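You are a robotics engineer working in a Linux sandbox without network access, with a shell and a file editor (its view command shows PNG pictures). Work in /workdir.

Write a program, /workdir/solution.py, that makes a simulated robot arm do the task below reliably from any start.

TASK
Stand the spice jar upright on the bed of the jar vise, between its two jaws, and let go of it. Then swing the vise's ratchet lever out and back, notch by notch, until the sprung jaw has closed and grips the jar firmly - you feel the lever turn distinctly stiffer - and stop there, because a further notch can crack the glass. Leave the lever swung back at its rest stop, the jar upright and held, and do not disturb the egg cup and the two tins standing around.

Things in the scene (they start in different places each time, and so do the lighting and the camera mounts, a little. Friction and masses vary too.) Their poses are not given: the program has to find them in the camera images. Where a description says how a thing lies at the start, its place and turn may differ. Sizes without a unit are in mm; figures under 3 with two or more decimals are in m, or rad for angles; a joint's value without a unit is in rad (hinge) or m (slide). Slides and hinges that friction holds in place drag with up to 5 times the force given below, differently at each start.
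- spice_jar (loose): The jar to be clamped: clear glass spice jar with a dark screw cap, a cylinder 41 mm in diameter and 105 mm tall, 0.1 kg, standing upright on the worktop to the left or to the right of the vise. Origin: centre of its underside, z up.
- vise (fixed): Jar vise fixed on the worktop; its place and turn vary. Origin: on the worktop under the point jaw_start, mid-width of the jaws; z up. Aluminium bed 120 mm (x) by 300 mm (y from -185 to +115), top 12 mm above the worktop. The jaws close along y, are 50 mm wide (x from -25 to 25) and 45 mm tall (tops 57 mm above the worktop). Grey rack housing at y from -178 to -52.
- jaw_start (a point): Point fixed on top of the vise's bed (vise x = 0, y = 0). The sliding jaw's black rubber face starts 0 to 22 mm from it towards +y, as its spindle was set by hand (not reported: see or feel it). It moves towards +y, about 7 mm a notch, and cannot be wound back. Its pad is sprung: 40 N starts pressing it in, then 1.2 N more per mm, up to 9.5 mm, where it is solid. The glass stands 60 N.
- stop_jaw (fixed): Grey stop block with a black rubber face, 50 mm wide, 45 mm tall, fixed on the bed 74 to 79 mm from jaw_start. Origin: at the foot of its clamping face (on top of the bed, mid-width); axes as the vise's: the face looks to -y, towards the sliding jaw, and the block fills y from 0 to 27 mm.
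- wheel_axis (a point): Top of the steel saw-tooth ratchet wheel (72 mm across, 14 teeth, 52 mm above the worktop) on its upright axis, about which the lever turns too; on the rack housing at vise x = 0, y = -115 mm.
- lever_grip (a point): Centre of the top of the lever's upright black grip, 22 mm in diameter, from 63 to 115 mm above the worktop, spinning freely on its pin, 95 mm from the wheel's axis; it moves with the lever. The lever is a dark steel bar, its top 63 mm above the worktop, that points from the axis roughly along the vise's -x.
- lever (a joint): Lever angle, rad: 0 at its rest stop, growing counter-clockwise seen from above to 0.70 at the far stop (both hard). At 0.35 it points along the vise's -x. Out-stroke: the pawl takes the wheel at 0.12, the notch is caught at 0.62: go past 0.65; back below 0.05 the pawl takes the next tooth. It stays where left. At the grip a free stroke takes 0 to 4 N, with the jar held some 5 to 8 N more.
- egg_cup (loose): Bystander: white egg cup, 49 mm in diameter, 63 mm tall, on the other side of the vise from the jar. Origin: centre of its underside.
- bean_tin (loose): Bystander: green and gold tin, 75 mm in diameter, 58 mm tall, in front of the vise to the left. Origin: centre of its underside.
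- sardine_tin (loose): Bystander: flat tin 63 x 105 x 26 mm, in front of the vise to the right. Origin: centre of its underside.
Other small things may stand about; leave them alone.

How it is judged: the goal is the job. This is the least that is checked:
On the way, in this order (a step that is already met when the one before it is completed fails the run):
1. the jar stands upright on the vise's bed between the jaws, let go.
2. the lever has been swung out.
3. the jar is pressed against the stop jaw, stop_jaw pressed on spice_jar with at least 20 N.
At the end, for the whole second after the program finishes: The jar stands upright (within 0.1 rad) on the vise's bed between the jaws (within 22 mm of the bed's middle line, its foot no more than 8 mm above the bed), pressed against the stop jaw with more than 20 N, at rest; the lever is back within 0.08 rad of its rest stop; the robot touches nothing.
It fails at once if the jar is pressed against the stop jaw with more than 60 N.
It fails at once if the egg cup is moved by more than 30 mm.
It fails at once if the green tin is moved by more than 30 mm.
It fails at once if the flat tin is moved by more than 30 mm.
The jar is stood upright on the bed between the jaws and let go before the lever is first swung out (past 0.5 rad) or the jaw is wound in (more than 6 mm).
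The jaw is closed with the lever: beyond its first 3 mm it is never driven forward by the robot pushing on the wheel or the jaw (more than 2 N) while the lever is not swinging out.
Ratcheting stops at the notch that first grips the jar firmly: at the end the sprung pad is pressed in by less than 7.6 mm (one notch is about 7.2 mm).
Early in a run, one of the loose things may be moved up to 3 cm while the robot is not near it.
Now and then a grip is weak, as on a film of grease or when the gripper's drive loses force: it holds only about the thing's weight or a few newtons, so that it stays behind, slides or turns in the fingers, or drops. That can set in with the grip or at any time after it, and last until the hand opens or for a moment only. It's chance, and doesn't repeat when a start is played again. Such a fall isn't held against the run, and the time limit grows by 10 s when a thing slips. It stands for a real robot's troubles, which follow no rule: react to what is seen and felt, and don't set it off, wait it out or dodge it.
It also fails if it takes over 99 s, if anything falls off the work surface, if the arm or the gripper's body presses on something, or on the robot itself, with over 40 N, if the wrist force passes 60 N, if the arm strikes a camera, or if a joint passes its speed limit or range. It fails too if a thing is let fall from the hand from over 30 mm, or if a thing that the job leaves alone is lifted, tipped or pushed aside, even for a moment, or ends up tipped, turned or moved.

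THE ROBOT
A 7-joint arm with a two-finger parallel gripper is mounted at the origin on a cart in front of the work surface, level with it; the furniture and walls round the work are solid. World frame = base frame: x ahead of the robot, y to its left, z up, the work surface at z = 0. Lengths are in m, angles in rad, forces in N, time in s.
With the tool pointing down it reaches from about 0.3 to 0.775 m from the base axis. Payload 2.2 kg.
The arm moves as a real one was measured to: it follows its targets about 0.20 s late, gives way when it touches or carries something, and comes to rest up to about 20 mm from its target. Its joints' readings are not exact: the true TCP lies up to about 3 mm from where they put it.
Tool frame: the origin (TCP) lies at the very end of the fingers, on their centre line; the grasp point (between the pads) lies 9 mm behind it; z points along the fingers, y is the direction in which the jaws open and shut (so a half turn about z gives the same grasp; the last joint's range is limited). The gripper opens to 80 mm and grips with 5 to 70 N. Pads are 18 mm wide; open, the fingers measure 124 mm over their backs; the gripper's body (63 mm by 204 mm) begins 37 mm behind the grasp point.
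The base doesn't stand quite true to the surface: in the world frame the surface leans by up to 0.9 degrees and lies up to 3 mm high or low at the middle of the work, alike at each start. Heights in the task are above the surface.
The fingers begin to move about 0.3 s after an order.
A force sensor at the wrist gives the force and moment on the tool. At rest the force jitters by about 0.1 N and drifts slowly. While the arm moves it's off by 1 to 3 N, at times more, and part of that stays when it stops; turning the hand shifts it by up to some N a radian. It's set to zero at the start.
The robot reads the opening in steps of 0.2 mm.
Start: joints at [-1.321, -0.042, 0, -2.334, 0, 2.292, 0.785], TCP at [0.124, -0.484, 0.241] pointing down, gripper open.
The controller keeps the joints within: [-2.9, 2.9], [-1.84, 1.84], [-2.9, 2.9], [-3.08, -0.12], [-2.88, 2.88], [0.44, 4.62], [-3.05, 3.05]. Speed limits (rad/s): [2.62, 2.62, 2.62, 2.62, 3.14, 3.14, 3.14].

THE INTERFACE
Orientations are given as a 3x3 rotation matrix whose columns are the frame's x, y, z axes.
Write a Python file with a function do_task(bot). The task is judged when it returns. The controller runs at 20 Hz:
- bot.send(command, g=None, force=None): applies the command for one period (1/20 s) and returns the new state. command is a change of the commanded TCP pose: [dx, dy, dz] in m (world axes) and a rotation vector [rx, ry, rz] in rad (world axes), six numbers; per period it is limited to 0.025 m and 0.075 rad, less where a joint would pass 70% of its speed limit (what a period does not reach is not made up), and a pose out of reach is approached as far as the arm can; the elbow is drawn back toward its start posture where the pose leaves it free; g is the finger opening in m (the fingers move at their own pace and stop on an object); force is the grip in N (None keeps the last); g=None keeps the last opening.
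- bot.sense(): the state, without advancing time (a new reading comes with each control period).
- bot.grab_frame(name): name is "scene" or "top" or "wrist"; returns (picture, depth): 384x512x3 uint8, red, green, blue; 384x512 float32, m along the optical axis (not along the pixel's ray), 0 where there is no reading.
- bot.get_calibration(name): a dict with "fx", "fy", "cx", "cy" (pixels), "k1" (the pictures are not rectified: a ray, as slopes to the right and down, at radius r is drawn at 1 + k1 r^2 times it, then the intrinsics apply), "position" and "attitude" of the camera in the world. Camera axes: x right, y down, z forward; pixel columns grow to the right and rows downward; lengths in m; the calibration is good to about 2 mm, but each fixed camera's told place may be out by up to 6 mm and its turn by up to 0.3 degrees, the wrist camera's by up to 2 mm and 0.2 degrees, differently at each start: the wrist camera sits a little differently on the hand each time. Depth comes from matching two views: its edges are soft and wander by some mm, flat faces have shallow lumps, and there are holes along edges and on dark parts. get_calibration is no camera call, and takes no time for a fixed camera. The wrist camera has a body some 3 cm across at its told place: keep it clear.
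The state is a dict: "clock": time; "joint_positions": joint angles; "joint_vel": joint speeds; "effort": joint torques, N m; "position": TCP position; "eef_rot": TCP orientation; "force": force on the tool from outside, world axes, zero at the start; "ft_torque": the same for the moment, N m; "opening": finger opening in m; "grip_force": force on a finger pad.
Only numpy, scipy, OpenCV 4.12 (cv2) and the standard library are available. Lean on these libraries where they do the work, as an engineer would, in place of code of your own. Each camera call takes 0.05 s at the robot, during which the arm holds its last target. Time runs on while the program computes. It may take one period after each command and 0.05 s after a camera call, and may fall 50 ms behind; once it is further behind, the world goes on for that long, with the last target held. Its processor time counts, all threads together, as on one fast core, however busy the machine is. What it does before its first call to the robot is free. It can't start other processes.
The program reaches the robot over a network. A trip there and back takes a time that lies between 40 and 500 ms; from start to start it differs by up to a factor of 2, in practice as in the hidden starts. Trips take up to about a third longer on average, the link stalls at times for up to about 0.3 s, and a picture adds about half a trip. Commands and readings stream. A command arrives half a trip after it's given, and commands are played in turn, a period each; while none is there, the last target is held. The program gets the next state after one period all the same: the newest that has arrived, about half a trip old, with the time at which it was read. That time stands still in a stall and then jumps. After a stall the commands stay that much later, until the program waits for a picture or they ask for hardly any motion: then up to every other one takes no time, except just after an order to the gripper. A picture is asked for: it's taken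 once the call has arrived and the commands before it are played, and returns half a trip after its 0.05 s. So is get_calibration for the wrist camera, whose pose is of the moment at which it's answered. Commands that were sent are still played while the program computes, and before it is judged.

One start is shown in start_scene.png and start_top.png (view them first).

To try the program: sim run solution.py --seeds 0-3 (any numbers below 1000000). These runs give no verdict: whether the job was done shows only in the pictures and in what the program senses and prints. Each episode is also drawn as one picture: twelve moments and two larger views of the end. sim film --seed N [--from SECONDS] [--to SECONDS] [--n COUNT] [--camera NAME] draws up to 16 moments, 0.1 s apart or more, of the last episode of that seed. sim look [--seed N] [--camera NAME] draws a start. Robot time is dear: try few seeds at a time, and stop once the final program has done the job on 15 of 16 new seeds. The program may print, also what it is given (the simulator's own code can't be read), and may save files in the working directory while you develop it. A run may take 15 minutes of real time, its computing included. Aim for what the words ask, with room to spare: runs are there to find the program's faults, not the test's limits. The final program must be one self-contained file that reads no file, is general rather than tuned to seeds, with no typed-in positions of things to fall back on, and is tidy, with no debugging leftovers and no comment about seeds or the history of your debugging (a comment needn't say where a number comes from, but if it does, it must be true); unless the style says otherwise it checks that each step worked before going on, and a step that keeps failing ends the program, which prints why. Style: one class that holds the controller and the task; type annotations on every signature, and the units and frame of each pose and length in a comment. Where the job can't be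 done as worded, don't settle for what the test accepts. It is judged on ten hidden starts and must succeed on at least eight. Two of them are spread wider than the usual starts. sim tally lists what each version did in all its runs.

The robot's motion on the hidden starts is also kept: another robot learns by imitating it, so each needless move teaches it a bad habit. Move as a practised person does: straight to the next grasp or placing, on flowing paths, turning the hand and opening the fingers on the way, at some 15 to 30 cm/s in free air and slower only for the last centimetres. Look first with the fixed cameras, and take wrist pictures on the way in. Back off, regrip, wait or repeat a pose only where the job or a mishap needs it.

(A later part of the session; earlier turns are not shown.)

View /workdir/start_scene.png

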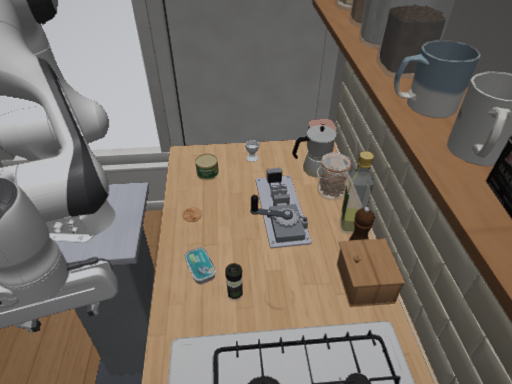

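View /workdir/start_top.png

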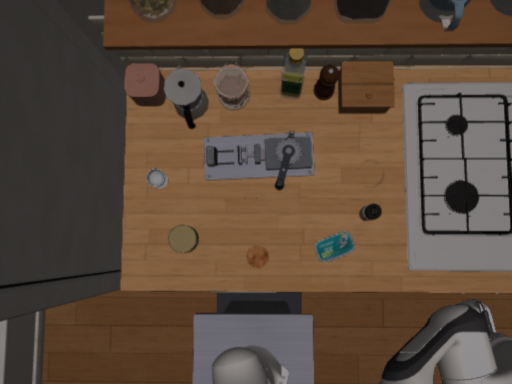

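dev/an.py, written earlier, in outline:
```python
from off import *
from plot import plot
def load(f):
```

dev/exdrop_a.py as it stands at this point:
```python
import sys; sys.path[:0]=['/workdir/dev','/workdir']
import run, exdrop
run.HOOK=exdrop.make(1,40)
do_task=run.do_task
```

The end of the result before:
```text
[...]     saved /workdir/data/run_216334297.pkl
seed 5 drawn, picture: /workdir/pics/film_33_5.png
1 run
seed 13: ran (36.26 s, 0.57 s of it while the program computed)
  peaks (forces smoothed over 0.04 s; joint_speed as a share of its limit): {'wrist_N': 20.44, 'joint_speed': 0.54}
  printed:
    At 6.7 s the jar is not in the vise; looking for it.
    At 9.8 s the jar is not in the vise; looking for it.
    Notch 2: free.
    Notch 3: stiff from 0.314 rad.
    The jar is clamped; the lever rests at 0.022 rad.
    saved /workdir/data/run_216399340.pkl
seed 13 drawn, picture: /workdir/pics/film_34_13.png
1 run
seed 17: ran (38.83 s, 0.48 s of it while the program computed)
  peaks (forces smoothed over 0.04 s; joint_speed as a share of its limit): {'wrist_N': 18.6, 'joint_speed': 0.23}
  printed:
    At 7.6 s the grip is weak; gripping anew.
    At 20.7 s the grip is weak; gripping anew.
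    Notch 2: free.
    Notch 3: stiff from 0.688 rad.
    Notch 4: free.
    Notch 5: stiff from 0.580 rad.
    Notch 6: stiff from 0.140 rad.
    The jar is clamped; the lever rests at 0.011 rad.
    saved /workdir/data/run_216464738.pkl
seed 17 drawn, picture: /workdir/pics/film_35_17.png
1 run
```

```bash
cd /workdir; python3 dev/an.py data/run_216399340.pkl 2>/dev/null | sed -n 8,50p | grep -v "look " | cut -c1-120; python3 - <<E
import sys; sys.path.insert(0,'/workdir/dev')
from an import *
o,g=load('data/run_216399340.pkl'); t=g('clock'); m=(t>5.2)&(t<10); print(np.c_[t,g('opening')*1e3,g('grip_force'),g('position')*1e3,g('force')][m][::2].round(1))
E
sim film --seed 13 --from 5.4 --to 10 --n 16 --camera wrist; python3 dev/an.py data/run_216464738.pkl >/dev/null; cp pics/$(ls -t pics | head -1) data/w.png
```

View /workdir/data/w.png

View /workdir/data/p.png

```text
  3.72   4.57 reach_down       True [  5.3   4.2 -22.3]
  3.72   3.72 spot_jar         [ 559.686 -298.442    4.345   -0.105    0.01    -0.013] 
  5.47   6.72 place_jar        False 
  5.47   5.92 travel           False [-2.7  3.5 62.2]
  5.47   5.47 choose_pose      [559.199  38.506  90.135  -0.105   0.012   3.129] 
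  6.37   6.72 reach_down       False [ 1.1 -0.3  1.1]
  6.37   6.72 set_down         False [ 1.1 -0.3  1.1]
  6.47   6.72 give_way         None 
  6.72   7.73 search_lost_jar  [ 560.205 -301.121    4.263   -0.105    0.011   -0.012] 
  7.52   7.73 watch_jar        [ 560.205 -301.121    4.263   -0.105    0.011   -0.012] 
  7.73   9.78 pick_jar         False 
  7.73   9.12 travel           True [22.2 -7.7  7.3]
  7.73   7.73 spot_jar         [ 560.205 -301.121    4.263   -0.105    0.011   -0.012] 
  7.73   7.73 choose_pose      [ 555.865 -299.909   64.88    -0.114    0.61     3.127] 
  9.32   9.78 reach_down       False [-0.3 -0.3 -2.4]
  9.32   9.78 grip             False [-0.3 -0.3 -2.4]
  9.32   9.32 spot_jar         [ 561.104 -302.304    3.786   -0.105    0.01    -0.004] 
  9.53   9.78 give_way         None 
  9.78  10.20 search_lost_jar  [ 559.922 -303.254    4.969   -0.105    0.013   -0.007] 
  9.98  10.20 watch_jar        [ 559.922 -303.254    4.969   -0.105    0.013   -0.007] 
 10.20  13.77 pick_jar         True [ 2.121  0.    77.409  0.     0.003  3.142]
 10.20  11.49 travel           True [-66.   31.8 -73.4]
 10.20  10.20 spot_jar         [ 559.922 -303.254    4.969   -0.105    0.013   -0.007] 
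 10.20  10.20 choose_pose      [ 560.984 -302.827   81.961   -0.105    0.013    3.135] 
 11.72  13.77 grip             True [ 1.8 -1.2 -0.4]
 11.72  12.37 reach_down       True [  9.2  -6.7 -23. ]
 11.72  11.72 spot_jar         [ 563.661 -302.952    4.316   -0.105    0.002   -0.014] 
 13.77  18.23 place_jar        True 
 13.77  16.02 travel           True [  5.2   0.4 -17.3]
 13.77  13.77 choose_pose      [554.999  38.991  89.416  -0.105   0.005   3.128] 
 16.33  17.68 set_down         True [  1.2   0.3 -10. ]
 16.33  17.08 reach_down       True [  1.9  -0.2 -26.6]
 16.33  16.33 measure_held_jar True [-0.298  1.21  83.603  0.     0.007 -3.141]
 16.33  16.33 fit_vise         True [546.014 -17.374   5.162  -0.075   0.006  -0.01 ]
 16.33  16.33 measure_stop_face None (0.079, 0)
 17.68  18.23 let_go           None 
 18.23  19.58 travel           True [-21.2 -13.6   3. ]
[[   5.2   64.6    0.   562.3 -298.4   81.8    1.5   -2.4    0.2]
 [   5.3   55.1    0.   562.1 -299.6   81.9    1.4   -2.3    0.6]
 [   5.4   45.1    0.1  562.  -300.    81.8    1.5   -2.1    0. ]
 [   5.5   40.    40.   562.  -300.    81.7    1.3   -2.2    1.4]
 [   5.6   40.    40.   562.2 -300.    81.7    0.8   -2.3    3. ]
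 [   5.7   40.    40.   562.3 -300.    81.7    1.    -2.5    1.7]
 [   5.8   40.    40.   562.5 -299.8   81.9    1.2   -2.1   -1.2]
 [   5.9   41.5    0.   563.7 -299.3   84.1    1.2   -2.    -1.1]
 [   6.    42.8    0.   566.3 -299.7   93.6    1.6   -1.7   -1. ]
 [   6.1   43.     0.   567.9 -300.2  110.     2.4   -1.9   -0.9]
 [   6.2   43.     0.   569.1 -300.2  130.8    2.3   -2.     2.6]
 [   6.3   41.3    0.   569.4 -299.8  145.     1.6   -2.2    1.4]
 [   6.4   32.9    0.   568.6 -299.2  148.6    1.8   -2.2    1.6]
 [   6.5   23.1    0.   566.6 -298.3  147.     2.1   -2.3   -0.2]
 [   6.6   13.1    0.   564.  -297.3  144.3    1.5   -2.    -0.2]
 [   6.7    3.5    0.   561.5 -296.5  141.8    1.    -2.7   -0.5]
 [   6.8    0.5    0.   560.9 -296.5  141.2    1.4   -2.8    0.1]
 [   6.9    0.5    0.   560.8 -296.5  141.1    1.3   -2.7   -0. ]
 [   7.     0.5    0.   560.7 -296.4  140.9    1.6   -2.5    0.4]
 [   7.1    0.5    0.   560.8 -296.2  140.9    1.8   -2.6    0.2]
 [   7.2    5.8    0.   560.9 -296.   140.9    1.7   -2.5    0.1]
 [   7.3   15.3    0.   560.9 -295.9  140.8    1.7   -2.7    0. ]
 [   7.4   25.3    0.   560.9 -295.8  140.8    1.8   -2.6    0.3]
 [   7.5   35.3    0.   560.9 -295.9  140.7    1.9   -2.6    0.3]
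 [   7.9   69.3    0.   560.8 -295.9  140.7    2.1   -2.5    0.2]
 [   8.    69.9    0.   560.8 -295.9  140.6    1.9   -2.4    0.3]
 [   8.1   70.1    0.   561.2 -296.   141.     1.2   -2.7    0.1]
 [   8.2   70.1    0.   563.4 -296.3  142.7    1.4   -2.3   -0. ]
 [   8.3   70.1    0.   565.8 -296.1  144.4    1.7   -2.1    0.6]
 [   8.4   70.1    0.   566.7 -294.5  145.3    1.7   -2.1    0.3]
 [   8.5   70.1    0.   568.  -293.1  146.2    1.5   -2.2    0.3]
 [   8.6   70.1    0.   570.6 -292.7  146.7    2.3   -2.6    0.7]
 [   8.7   70.1    0.   574.2 -293.1  146.     2.9   -3.     1.3]
 [   8.8   70.1    0.   578.1 -294.4  143.9    2.5   -2.9    0.2]
 [   8.9   70.1    0.   580.8 -295.8  139.8    3.1   -2.4   -0.1]
 [   9.    70.1    0.   581.2 -296.5  132.7    4.4   -2.6    0.4]
 [   9.1   70.1    0.   578.2 -296.1  121.5    4.5   -4.3    2. ]
 [   9.4   70.1    0.   582.1 -302.9   81.7    3.7   -3.4   -4. ]
 [   9.5   70.1    0.   598.3 -307.7  104.1    4.8   -4.7    1.2]
 [   9.6   70.1    0.   608.9 -309.5  124.1    4.5   -2.3    1.7]
 [   9.7   70.1    0.   613.3 -309.4  135.8    4.5   -2.4    2.5]
 [   9.8   70.1    0.   613.3 -308.9  139.1    3.9   -2.4    0.8]
 [   9.9   70.1    0.   614.3 -309.5  139.6    3.5   -2.4   -0.7]]
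picture: /workdir/pics/part_4_13.png
```

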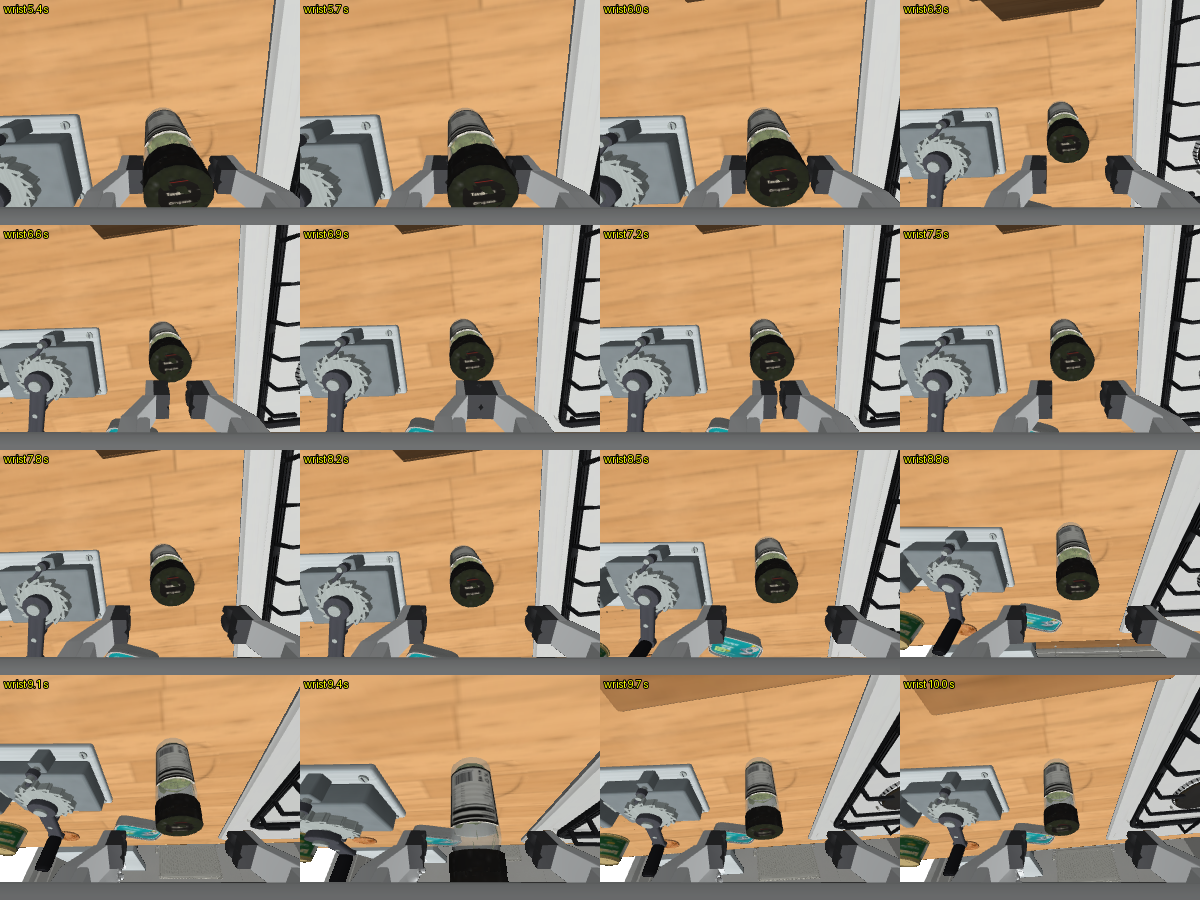

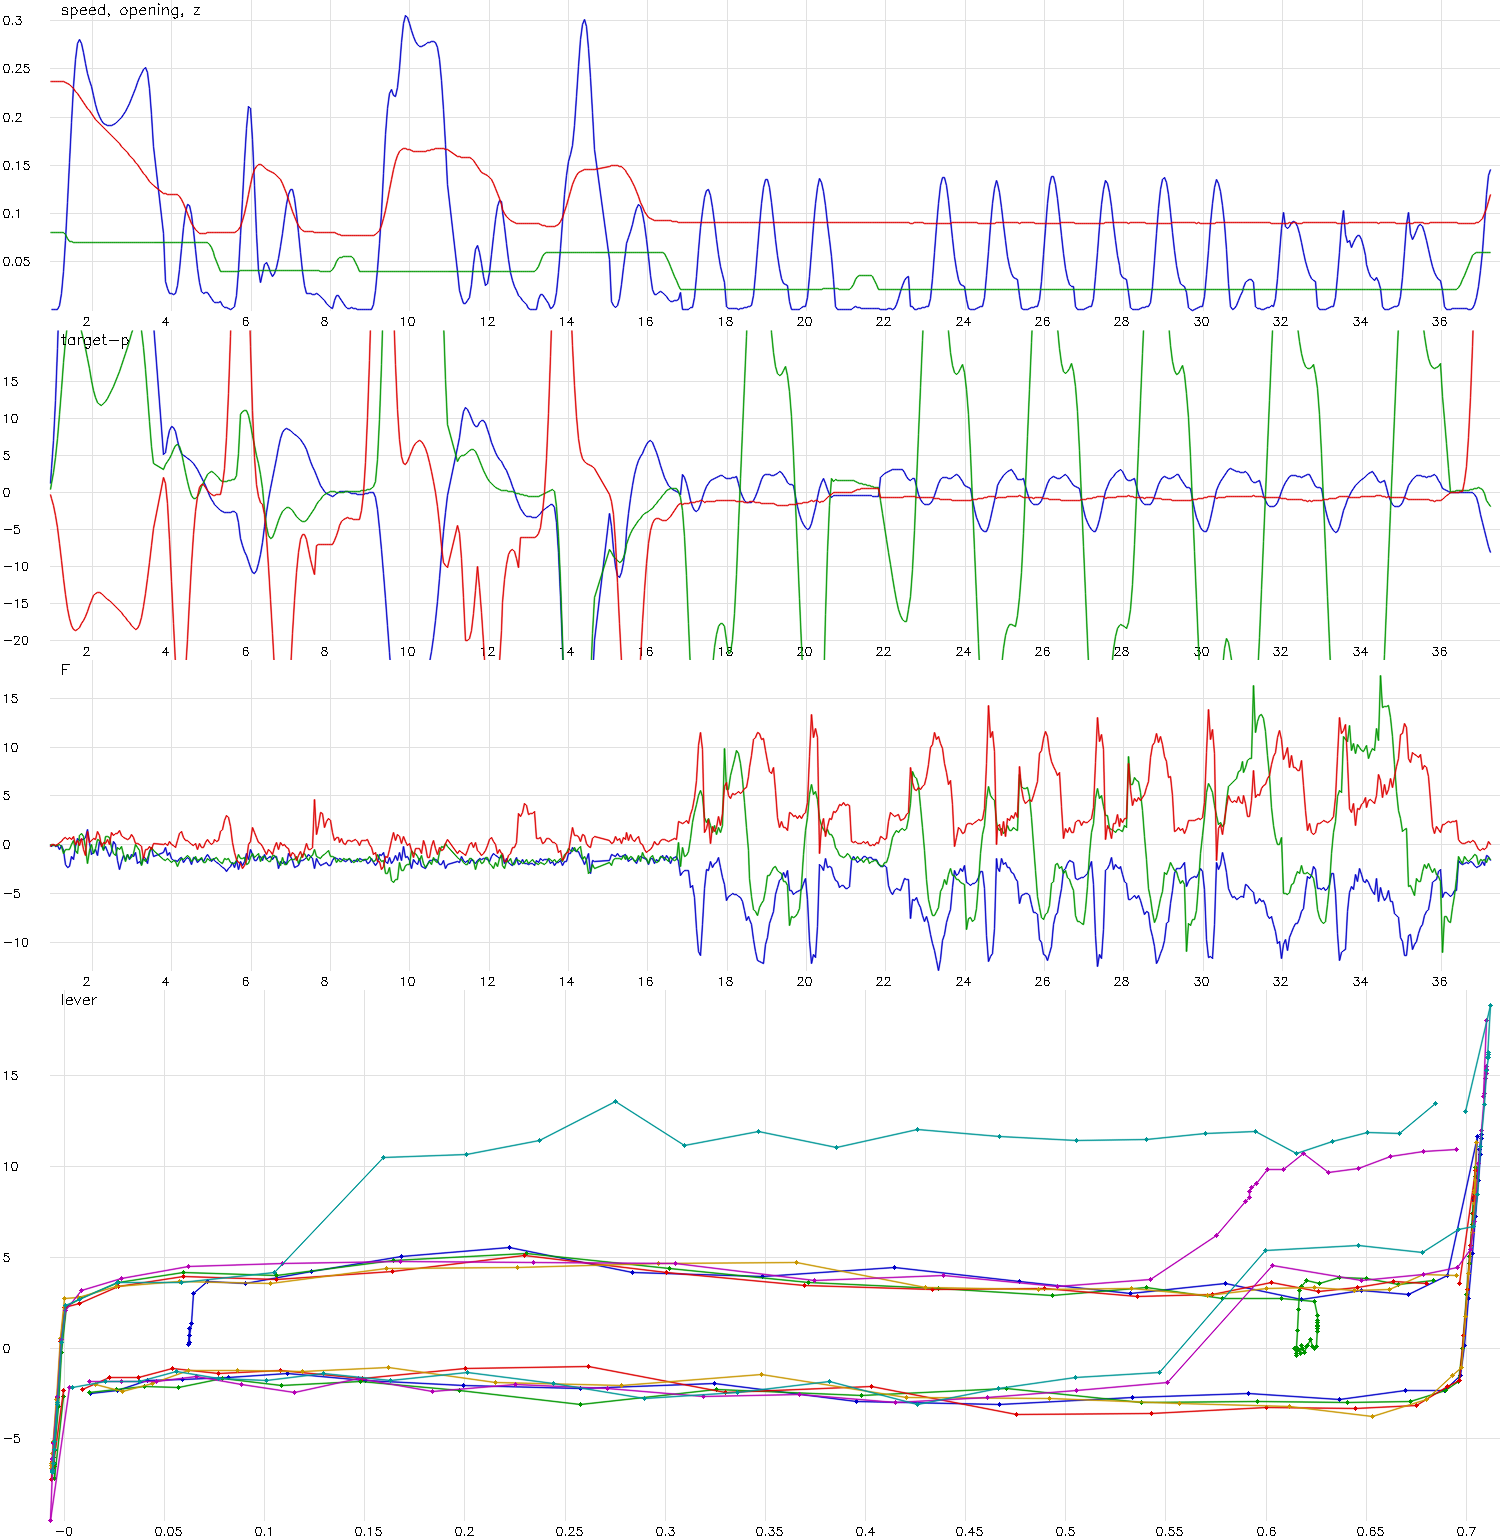

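```bash
cd /workdir && wc -l solution.py && sed -n 1,480p solution.py
```

```bash
cd /workdir && sed -n 480,900p solution.py
```

```bash
cd /workdir && sed -n 900,1320p solution.py
```

```text
1308 solution.py
"""Stand the spice jar in the jar vise and ratchet the jaw shut until it grips the jar.

Units are m, rad, N and s throughout. A pose is a 4x4 matrix, in the world (= base) frame unless
its comment says otherwise. A twist is a shift and a rotation vector, both in world axes.

Frames
  tool     origin at the fingertips, z along the fingers, y the way the fingers close
  surface  origin on the worktop, z its upward normal; a "height" is a z in this frame
  vise     origin on the worktop under jaw_start, y towards the stop jaw, z up
  jar      origin at the centre of its underside, z towards the cap
"""
from __future__ import annotations

from collections import deque
from typing import Any, Callable

import cv2
import numpy as np
from scipy.interpolate import CubicHermiteSpline
from scipy.optimize import least_squares
from scipy.spatial import cKDTree
from scipy.spatial.transform import Rotation

Array = np.ndarray

# --- Robot ---
PERIOD = 0.05                       # s
PICTURE_SHAPE = (384, 512)          # rows, columns
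LAG_TIME = 0.1                      # s; the arm trails its commands by two such lags in a row
ARM_STIFFNESS = 550.0               # N/m, sideways at the fingertips
TURN_RADIUS = 0.2                   # m of travel that one radian of turn counts as
PAD_DEPTH = 0.009                   # m, from the fingertips back to the grasp point, tool z
GRIP_FORCE = 40.0                   # N
JAR_OPENING, KNOB_OPENING = 0.07, 0.06  # m between the fingers on the way to each
FREE_SPEED, NEAR_SPEED = 0.27, 0.12  # m/s, in free air and between things
ACCELERATION = 0.7                  # m/s^2
# Per joint: a (m), d (m) and alpha (rad) of its link frame, modified Denavit-Hartenberg.
LINKS = ((0, 0.333, 0), (0, 0, -np.pi / 2), (0, 0.316, np.pi / 2), (0.0825, 0, np.pi / 2),
         (-0.0825, 0.384, -np.pi / 2), (0, 0, np.pi / 2), (0.088, 0, np.pi / 2))
JOINT_LOW = np.array([-2.9, -1.84, -2.9, -3.08, -2.88, 0.44, -3.05])    # rad
JOINT_HIGH = np.array([2.9, 1.84, 2.9, -0.12, 2.88, 4.62, 3.05])        # rad
JOINT_SPEEDS = 0.5 * np.array([2.62] * 4 + [3.14] * 3)      # rad/s, half of the limits
# Spheres (x, y, z, radius in m) that cover the gripper's body and the wrist, tool frame ...
BODY_BALLS = np.array(
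    [(x, y, -0.066, 0.022) for x in (-0.012, 0.012) for y in np.linspace(-0.082, 0.082, 7)]
    + [(0, y, -0.095, 0.033) for y in np.linspace(-0.07, 0.07, 5)]
    + [(0, 0, z, 0.055) for z in (-0.15, -0.2, -0.25)] + [(0, 0.05, -0.135, 0.04)])
# ... and the end of the forearm, frame of link 5.
FOREARM_BALLS = np.array([(0, 0, 0, 0.06), (0, 0.072, 0, 0.06), (0, 0.08, -0.1, 0.045)])
POINT_DOWN = np.diag([1.0, -1.0, -1.0, 1.0])    # tool pose in an upright frame, fingers down

# --- Jar (m, jar frame) ---
JAR_RADIUS, JAR_LENGTH = 0.0205, 0.105
JAR_GRASP_LEVELS = (0.086, 0.068)   # z of the grasp point, the preferred one first

# --- Vise (m, vise frame) ---
BED_TOP, JAW_TOP, JAW_HALF_WIDTH = 0.012, 0.057, 0.025
BED_HALF_WIDTH, BED_ENDS = 0.06, (-0.185, 0.115)
HOUSING_HALF_WIDTH, HOUSING_ENDS, HOUSING_TOP = 0.042, (-0.178, -0.052), 0.04
STOP_DEPTH = 0.027                  # of the stop block, along y
STOP_FACE_RANGE = (0.074, 0.079)    # y
WHEEL_Y, WHEEL_RADIUS, WHEEL_TOP = -0.115, 0.033, 0.052     # radius at half tooth depth
MOST_NOTCHES = 7                    # one more than the widest gap takes

# --- Lever (lengths in m, vise frame; angles in rad from the rest stop) ---
LEVER_RADIUS, KNOB_RADIUS, KNOB_FOOT, KNOB_TOP = 0.095, 0.011, 0.063, 0.115
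KNOB_GRASP_LEVEL = 0.093            # z of the grasp point on the lever's grip, the "knob"
PAWL_ANGLE, MID_ANGLE, FAR_ANGLE = 0.12, 0.35, 0.70
# Once a notch is caught the wheel sinks back to SETTLE_ANGLE, one tooth past PAWL_ANGLE. The jar
# stays firmly held only if the lever turned stiff before that; later, the pad has merely met it.
SETTLE_ANGLE = PAWL_ANGLE + 2 * np.pi / 14
FIRM_ANGLE = SETTLE_ANGLE - 0.009
JAR_LOAD, JAR_LOAD_RISE = 6.6, 0.057    # N more at the knob with the jar held; rad it sets in over
LEVER_GIVE = 0.001                  # rad per N by which the hand seems to pass a stop
STROKE_SPEED, STROKE_END_SPEED = 0.13, 0.035    # m/s

ATTEMPTS = 4                        # tries of a step before the program gives up


def make_pose(rotation: Array, position: Array) -> Array:
    """Pose from a rotation matrix and a position (m) in the same frame."""
    pose = np.eye(4)
    pose[:3, :3], pose[:3, 3] = rotation, position
    return pose


def offset(x: float = 0.0, y: float = 0.0, z: float = 0.0, yaw: float = 0.0,
           pitch: float = 0.0) -> Array:
    """Pose in a parent frame: shifted by x, y, z (m), turned about z, then about its y (rad)."""
    return make_pose(Rotation.from_euler("ZY", [yaw, pitch]).as_matrix(), np.array([x, y, z]))


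def into(frame: Array, points: Array) -> Array:
    """Points (m) in the coordinates of `frame`, given in the frame that its pose is given in."""
    return (points - frame[:3, 3]) @ frame[:3, :3]


def out_of(frames: Array, points: Array) -> Array:
    """Inverse of `into`, for one pose or a stack of poses; points in m."""
    return points @ np.swapaxes(frames[..., :3, :3], -1, -2) + frames[..., None, :3, 3]


def twist_between(start: Array, goal: Array) -> Array:
    """Twist (m, rad) that takes the pose `start` to the pose `goal`; either may be a stack."""
    turn = Rotation.from_matrix(goal[..., :3, :3] @ np.swapaxes(start[..., :3, :3], -1, -2))
    return np.concatenate([goal[..., :3, 3] - start[..., :3, 3], turn.as_rotvec()], axis=-1)


def twisted(pose: Array, twist: Array) -> Array:
    """The pose moved by a twist (m, rad), turning about its own origin."""
    return make_pose(Rotation.from_rotvec(twist[3:]).as_matrix() @ pose[:3, :3],
                     pose[:3, 3] + twist[:3])


def shifted(pose: Array, shift: Array) -> Array:
    """The pose moved by a shift (m, world axes)."""
    return make_pose(pose[:3, :3], pose[:3, 3] + shift)


def solid_distance(excess: Array) -> Array:
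    """Signed distance (m) to a solid, from how far (m) points lie past each of its extents."""
    return np.linalg.norm(np.maximum(excess, 0), axis=1) + np.minimum(excess.max(axis=1), 0)


def bed_distance(points: Array) -> Array:
    """Signed distance (m) from points x, y (m, vise frame) to the outline of the vise's bed."""
    return solid_distance(np.maximum((-BED_HALF_WIDTH, BED_ENDS[0]) - points,
                                     points - (BED_HALF_WIDTH, BED_ENDS[1])))


def cylinder_distance(points: Array, radius: float, length: float) -> Array:
    """Signed distance (m) to a cylinder (sizes in m) standing on the origin of the points' frame."""
    return solid_distance(np.column_stack([np.hypot(points[:, 0], points[:, 1]) - radius,
                                           np.abs(points[:, 2] - length / 2) - length / 2]))


def thinned(points: Array, count: int) -> Array:
    """About `count` of the points, spread evenly through the list."""
    return points[np.linspace(0, len(points) - 1, min(count, len(points))).astype(int)]


def clusters(points: Array, cell: float) -> list[Array]:
    """Groups of world points (m) that touch on a ground grid of `cell` m, the largest first."""
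    if len(points) == 0:
        return []
    cells = ((points[:, :2] - points[:, :2].min(axis=0)) / cell).astype(int)
    grid = np.zeros(cells.max(axis=0) + 1, np.uint8)
    grid[cells[:, 0], cells[:, 1]] = 1
    labels = cv2.connectedComponents(grid)[1][cells[:, 0], cells[:, 1]]
    sizes = np.bincount(labels)
    return [points[labels == label] for label in np.argsort(-sizes) if sizes[label] >= 15]


def warmth(colours: Array) -> Array:
    """How much redder than blue RGB colours are, from -1 to 1, whatever their brightness."""
    red, blue = colours[..., 0].astype(np.float32), colours[..., 2].astype(np.float32)
    return (red - blue) / (red + blue + 1)


def pixel_rays(lens: dict) -> Array:
    """Ray of unit depth (camera axes) through each pixel of a camera with this calibration."""
    rows, columns = np.indices(PICTURE_SHAPE, dtype=float)
    matrix = np.array([[lens["fx"], 0, lens["cx"]], [0, lens["fy"], lens["cy"]], [0, 0, 1]])
    slopes = cv2.undistortPoints(np.dstack([columns, rows]).reshape(-1, 1, 2), matrix,
                                 np.array([lens["k1"], 0, 0, 0]))
    return np.dstack([slopes.reshape(*PICTURE_SHAPE, 2), np.ones(PICTURE_SHAPE)])


def fit_plane(points: Array) -> Array:
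    """Pose, z up, in the middle of the nearly level plane on which most world points (m) lie."""
    points = thinned(points, 2000)
    middle = np.median(points, axis=0)
    terms = np.column_stack([points[:, :2] - middle[:2], np.ones(len(points))])
    slope_x, slope_y, level = least_squares(
        lambda x: terms @ x - points[:, 2], np.array([0, 0, middle[2]]), lambda x: terms,
        loss="cauchy", f_scale=0.002, ftol=1e-5).x
    return make_pose(Rotation.from_rotvec([slope_y, -slope_x, 0]).as_matrix(),
                     np.r_[middle[:2], level])


def fit_cylinder(points: Array, guess: Array, radius: float, length: float,
                 may_tilt: bool) -> tuple[Array, float]:
    """Pose of a cylinder's foot that best fits the points (m, in the frame `guess` is given in),
    and the share of the points that lie on it."""
    middle = guess @ offset(z=length / 2)
    local = into(middle, thinned(points, 400))

    def correction(x: Array) -> Array:
        turn = np.array([x[3], x[4], 0.0]) / length if may_tilt else np.zeros(3)
        return make_pose(cv2.Rodrigues(turn)[0], x[:3])

    def misfit(x: Array) -> Array:
        on_foot = into(correction(x), local) + (0, 0, length / 2)
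        return np.r_[cylinder_distance(on_foot, radius, length), 0.05 * x]

    fit = least_squares(misfit, np.zeros(5 if may_tilt else 3), loss="cauchy", f_scale=0.002,
                        x_scale=0.01, ftol=1e-4, max_nfev=25)
    share = float(np.mean(np.abs(fit.fun[:len(local)]) < 0.003))
    return middle @ correction(fit.x) @ offset(z=-length / 2), share


def link_poses(joints: Array) -> Array:
    """World poses of the seven links, shape (n, 7, 4, 4), for n sets of joint angles (rad)."""
    poses, chain = [], np.eye(4)
    for angle, (a, d, alpha) in zip(joints.T, LINKS):
        cos, sin = np.cos(alpha), np.sin(alpha)
        fixed = np.array([[1, 0, 0, a], [0, cos, -sin, -d * sin], [0, sin, cos, d * cos],
                          [0, 0, 0, 1]])
        turn = np.tile(np.eye(4), (len(joints), 1, 1))
        turn[:, 0, 0] = turn[:, 1, 1] = np.cos(angle)
        turn[:, 1, 0], turn[:, 0, 1] = np.sin(angle), -np.sin(angle)
        chain = chain @ fixed @ turn
        poses.append(chain)
    return np.stack(poses, axis=1)


def rounded_path(corners: list[Array]) -> Array:
    """Points (m, world) 2 mm apart along the line through `corners`, with the corners rounded."""
    kept = [corners[0]]
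    for corner in corners[1:-1]:
        if min(np.linalg.norm(corner - kept[-1]), np.linalg.norm(corner - corners[-1])) > 0.004:
            kept.append(corner)
    kept.append(corners[-1])
    points, t = [kept[0]], np.linspace(0, 1, 40)[:, None]
    for before, corner, after in zip(kept, kept[1:], kept[2:]):
        entry, leave = (corner + (end - corner) * min(0.5, 0.08 / np.linalg.norm(end - corner))
                        for end in (before, after))
        points.extend((1 - t) ** 2 * entry + 2 * t * (1 - t) * corner + t ** 2 * leave)
    line = np.array(points + [kept[-1]])
    run = np.r_[0, np.cumsum(np.linalg.norm(np.diff(line, axis=0), axis=1))]
    stations = np.linspace(0, run[-1], max(12, int(run[-1] / 0.002)))
    return np.column_stack([np.interp(stations, run, axis) for axis in line.T])


class JarClamper:
    """The arm's controller, the perception and the steps of the task."""

    def __init__(self, bot: Any) -> None:
        self.bot = bot
        self.state = bot.sense()
        self.command = self.hand            # tool pose that the commands sent so far add up to
        self.target = self.hand             # tool pose at which the hand is meant to be
        self.home = self.hand               # tool pose clear of the fixed cameras' views
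        self.bias = np.zeros(6)             # twist from target to command that offsets droop
        # Recent commands: when each is played (s), and its twist.
        self.sent: deque = deque([(-1.0, np.zeros(6))], maxlen=40)
        self.stalled = False                # no new state came with the last command
        self.forces: deque = deque([self.state["force"]], maxlen=10)    # N, world axes
        self.force_at_outset = np.zeros(3)  # N, world axes, when the last move began
        self.trip = 0.1                     # s, network round trip
        self.opening = self.state["opening"]    # m, as last ordered
        self.order_due = False              # the ordered opening has yet to be sent
        # Tool pose in the frame of link 7.
        self.flange = np.linalg.inv(
            link_poses(self.state["joint_positions"][None])[0, 6]) @ self.hand
        lenses = {name: bot.get_calibration(name) for name in ("scene", "top", "wrist")}
        self.rays_of = {name: pixel_rays(lens) for name, lens in lenses.items()}
        # Wrist camera pose in the tool frame.
        self.mount = np.linalg.inv(self.hand) @ make_pose(lenses["wrist"]["attitude"],
                                                          lenses["wrist"]["position"])

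        # The last picture: its images, and the poses of camera and tool when it was taken.
        self.picture = self.depth = self.rays = np.empty(0)
        self.camera = self.pictured_hand = np.eye(4)
        self.points = self.colours = np.empty((0, 3))   # what it shows: m, world; RGB

        self.surveyed = np.eye(4)           # pose of the worktop, by the fixed cameras
        self.surface = np.eye(4)            # ... and by the last wrist picture that showed it
        self.wood_warmth = 0.0              # `warmth` of its colour
        self.scenery = cKDTree(np.zeros((1, 3)))    # all that stood there at first but the jar
        self.obstacles = self.scenery       # what the hand keeps clear of; both in m, world
        self.vise = np.eye(4)               # pose of the vise
        self.stop_face = STOP_FACE_RANGE[0]     # m, vise y; the nearest it can be until it is seen
        self.held: Array | None = None      # pose of the jar in the tool frame while it is carried
        self.force_zero = np.zeros(3)       # N, world axes, read on the way down to the knob
        self.angle_error = 0.0              # rad by which the far stop was felt past FAR_ANGLE
        self.stroke_velocity = 0.0          # m/s of the target along vise y

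    # ----------------------------------------------------------------------------- controller

    @property
    def hand(self) -> Array:
        """Measured tool pose."""
        return make_pose(self.state["eef_rot"], self.state["position"])

    @property
    def up(self) -> Array:
        """Normal of the worktop, world axes."""
        return self.surface[:3, 2]

    def heights(self, points: Array) -> Array:
        """Heights (m) of world points (m) above the worktop."""
        return (points - self.surface[:3, 3]) @ self.up

    def pending(self) -> Array:
        """Twist (m, rad) that has been commanded but does not show in the newest state yet."""
        arrivals, twists = map(np.array, zip(*self.sent))
        ages = np.maximum(self.state["clock"] - arrivals, 0) / LAG_TIME
        return ((1 + ages) * np.exp(-ages)) @ twists

    def order_fingers(self, opening: float) -> None:
        """Have the fingers go to `opening` (m), starting with the next command."""
        self.order_due = self.order_due or opening != self.opening
        self.opening = opening

    def step(self, target: Array, correct: bool = True) -> None:
        """Command the tool pose `target` for one period. With `correct`, learn the offset that
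        friction and load leave between command and hand; leave it off while touching things."""
        twist = twist_between(self.command, twisted(target, self.bias))
        twist /= max(1.0, np.linalg.norm(twist[:3]) / 0.024, np.linalg.norm(twist[3:]) / 0.074)
        clock = self.state["clock"]
        # A stall of the link holds up the commands too; those that hardly move catch up again.
        spacing = PERIOD * (2 if self.stalled else 1 if np.abs(twist).max() > 0.0005 else 0.5)
        self.sent.append((max(clock + self.trip, self.sent[-1][0] + spacing), twist))
        self.state = self.bot.send(twist, self.opening if self.order_due else None, GRIP_FORCE)
        self.command, self.target, self.order_due = twisted(self.command, twist), target, False
        self.forces.append(self.state["force"])
        self.stalled = self.state["clock"] <= clock
        if correct and not self.stalled:
            scale = np.repeat([1.0, TURN_RADIUS], 3)
            pending = self.pending()
            error = (twist_between(self.hand, self.command) - pending - self.bias) * scale
            # An error along the way of travel is mostly one of timing, so it is not learnt.
            travel = pending * scale
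            error -= travel * (travel @ error) / (travel @ travel + 0.008 ** 2)
            gain = 0.27 / (1 + travel @ travel / 0.035 ** 2)
            self.bias = self.bias + gain * error / scale

    def hold(self, done: Callable[[], bool], timeout: float, correct: bool = True) -> bool:
        """Keep the target until `done()` or for `timeout` s; tell whether `done()` came true."""
        for _ in range(round(timeout / PERIOD)):
            if done():
                return True
            self.step(self.target, correct)
        return done()

    def within(self, distance: float) -> bool:
        """Whether the hand is nearly at its target and will come to rest within `distance` (m)."""
        error = self.state["position"] - self.target[:3, 3]
        return max(np.linalg.norm(error) / 2, np.linalg.norm(error + self.pending()[:3])) < distance

    def give_way(self) -> None:
        """Stop pushing: make the place where the hand is the target."""
        for steps_left in range(5, 0, -1):
            rest = twist_between(self.target, self.hand)
            self.step(twisted(self.target, rest / steps_left), correct=False)

    def path_poses(self, corners: list[Array], goal: Array) -> Array:
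        """Tool poses from the target by way of `corners` (m, world) to the pose `goal`. The hand
        turns in the middle of the way."""
        points = rounded_path([self.target[:3, 3], *corners, goal[:3, 3]])
        run = np.linspace(0, 1, len(points))
        margin = min(0.25, 0.03 / (0.002 * len(points)))
        share = (1 - np.cos(np.pi * np.clip((run - margin) / (1 - 1.5 * margin), 0, 1))) / 2
        turns = Rotation.from_rotvec(np.outer(share, twist_between(self.target, goal)[3:]))
        poses = np.tile(np.eye(4), (len(points), 1, 1))
        poses[:, :3, :3], poses[:, :3, 3] = turns.as_matrix() @ self.target[:3, :3], points
        return poses

    def follow(self, poses: Array, speed: float, trouble: Callable[[], bool],
               end_speed: float = 0.0, may_go_on: Callable[[], bool] = lambda: True) -> bool:
        """Move through tool `poses` at up to `speed` (m/s), easing in and out, and arrive at
        `end_speed` (m/s). Pause briefly unless `may_go_on()`; break off and return False as soon
        as `trouble()`."""
        self.force_at_outset = self.state["force"]
        self.forces = deque([self.force_at_outset], self.forces.maxlen)
        twists = twist_between(poses[:-1], poses[1:])
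        moves = twists * np.repeat([1.0, TURN_RADIUS], 3)
        lengths = np.linalg.norm(moves, axis=1) + 1e-9
        run = np.r_[0, np.cumsum(lengths)]
        bends = np.linalg.norm(np.diff(moves / lengths[:, None], axis=0), axis=1) / lengths[1:]
        limits = np.r_[0, np.sqrt(1.5 * ACCELERATION / (bends + 1e-6)), end_speed]
        # Slow down where a joint would have to hurry, and for the last centimetres.
        probes = thinned(np.arange(len(poses)), 20)
        hurry = np.max(np.abs(np.diff(self.postures(poses[probes])[0], axis=0)) / JOINT_SPEEDS, axis=1)
        allowed = np.clip(np.diff(run[probes]) / (hurry + 1e-9), 0.05, speed)
        limits = np.min([limits, np.interp(run, (run[probes[1:]] + run[probes[:-1]]) / 2, allowed),
                         0.025 + (run[-1] - run) / 0.14], axis=0)
        speeds = np.sqrt(np.min(limits ** 2 + 2 * ACCELERATION * np.abs(run[:, None] - run), axis=1))
        times = np.r_[0, np.cumsum(2 * lengths / (speeds[:-1] + speeds[1:]))]
        count = max(1, int(np.ceil(times[-1] / PERIOD)))
        for place in np.interp(np.linspace(0, times[-1], count + 1)[1:], times, range(len(poses))):
            if not self.hold(may_go_on, 1.5):
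                return False
            index = min(int(place), len(twists) - 1)
            self.step(twisted(poses[index], twists[index] * (place - index)))
            if trouble():
                return False
        return True

    def jar_lost(self) -> bool:
        """Whether the jar should be in the hand but is not."""
        return self.held is not None and self.state["opening"] < 2 * JAR_RADIUS - 0.012

    def has(self, width: float) -> bool:
        """Whether the fingers are `width` (m) apart, as they are on a thing that thick."""
        return abs(self.state["opening"] - width) < 0.004

    def grip_is_weak(self) -> bool:
        """Whether the pads press far less than they were ordered to."""
        return self.state["grip_force"] < GRIP_FORCE / 4

    def bumped(self) -> bool:
        """Whether the wrist force has jumped in the last half second, more than turning explains."""
        return bool(np.linalg.norm(self.forces[-1] - self.forces[0]) > 12)

    def blocked(self) -> bool:
        """Whether something has been pushing on the hand since its last move began."""
        return bool(np.linalg.norm(self.state["force"] - self.force_at_outset) > 7)

    def travel(self, goal: Array, lift_off: Array,
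               call_off: Callable[[], bool] = lambda: False) -> bool:
        """Take the hand to the tool pose `goal` on the lowest arc that is clear, setting out with
        the shift `lift_off` (m, world axes). False if it bumps into something, loses the jar or
        is stopped by `call_off()`."""
        start, end = self.target[:3, 3] + lift_off, goal[:3, 3]
        best_room, best = -np.inf, None
        for level in min(start[2], end[2]) + np.arange(0, 0.2, 0.015):     # m, world z
            corners = [np.r_[point[:2], max(point[2], level)] for point in (start, end)]
            middle = np.mean(corners, axis=0)
            if np.hypot(*middle[:2]) < 0.36:    # swing round the base, not close past it
                corners.insert(1, np.r_[middle[:2] * 0.38 / np.hypot(*middle[:2]), middle[2]])
            if np.hypot(*lift_off[:2]) > 0.005:
                corners.insert(0, start)
            poses = self.path_poses(corners, goal)
            samples = thinned(poses, 24)
            rooms = self.clearance(samples, self.hand_balls())
            # Next to its ends the way cannot be much clearer than they are.
            for index in (0, -1):
                away = np.linalg.norm(samples[:, :3, 3] - samples[index, :3, 3], axis=1)
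                rooms = rooms + np.maximum(0.022 - rooms[index] - 0.25 * away, 0)
            if rooms.min() > best_room + 0.002:
                best_room, best = rooms.min(), poses
            if best_room > 0.018:
                break
        if self.follow(best, FREE_SPEED, lambda: self.bumped() or self.jar_lost() or call_off()):
            return True
        if self.bumped():
            self.give_way()
        return False

    def reach_down(self, goal: Array, axis: Array, across: Array, play: float,
                   end_speed: float = 0.0) -> bool:
        """Line the hand up over the tool pose `goal` and lower it there along `axis`, into a gap
        that leaves it `play` (m) in the direction `across` (both world axes). False if it is
        blocked."""
        start = self.target[:3, 3]
        way = goal[:3, 3] - start
        aside = np.linalg.norm(way - axis * (way @ axis))
        corner = goal[:3, 3] - axis * (way @ axis) * np.interp(aside, [0.004, 0.015], [0.75, 1.0])

        def lined_up() -> bool:
            at_mouth = 0.012 < (self.target[:3, 3] - start) @ axis < 0.024
            bound_for = self.state["position"] + self.pending()[:3]
            return not at_mouth or abs((bound_for - goal[:3, 3]) @ across) < play

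        if self.follow(self.path_poses([corner], goal), NEAR_SPEED,
                       lambda: self.blocked() or self.jar_lost(), end_speed, lined_up):
            return True
        self.give_way()
        return False

    def grip(self, grasp: Array, width: float) -> bool:
        """Lower the open fingers to the tool pose `grasp` and close them as they arrive; tell
        whether they hold a thing `width` m thick."""
        if not self.reach_down(grasp, grasp[:3, 2], grasp[:3, 1], 0.008):
            return False
        self.hold(lambda: self.within(0.006) or self.blocked(), 1.0)
        if self.blocked():
            self.give_way()
            return False
        return self.close_on(width) or (self.has(width) and self.regrip(width))

    def close_on(self, width: float) -> bool:
        """Close the fingers; tell whether they firmly hold a thing `width` m thick."""
        self.order_fingers(0.0)
        self.hold(lambda: self.state["opening"] < width + 0.012, 1.5)
        firm = self.hold(lambda: self.state["grip_force"] > GRIP_FORCE / 2, 1.2, correct=False)
        return firm and self.has(width)
```

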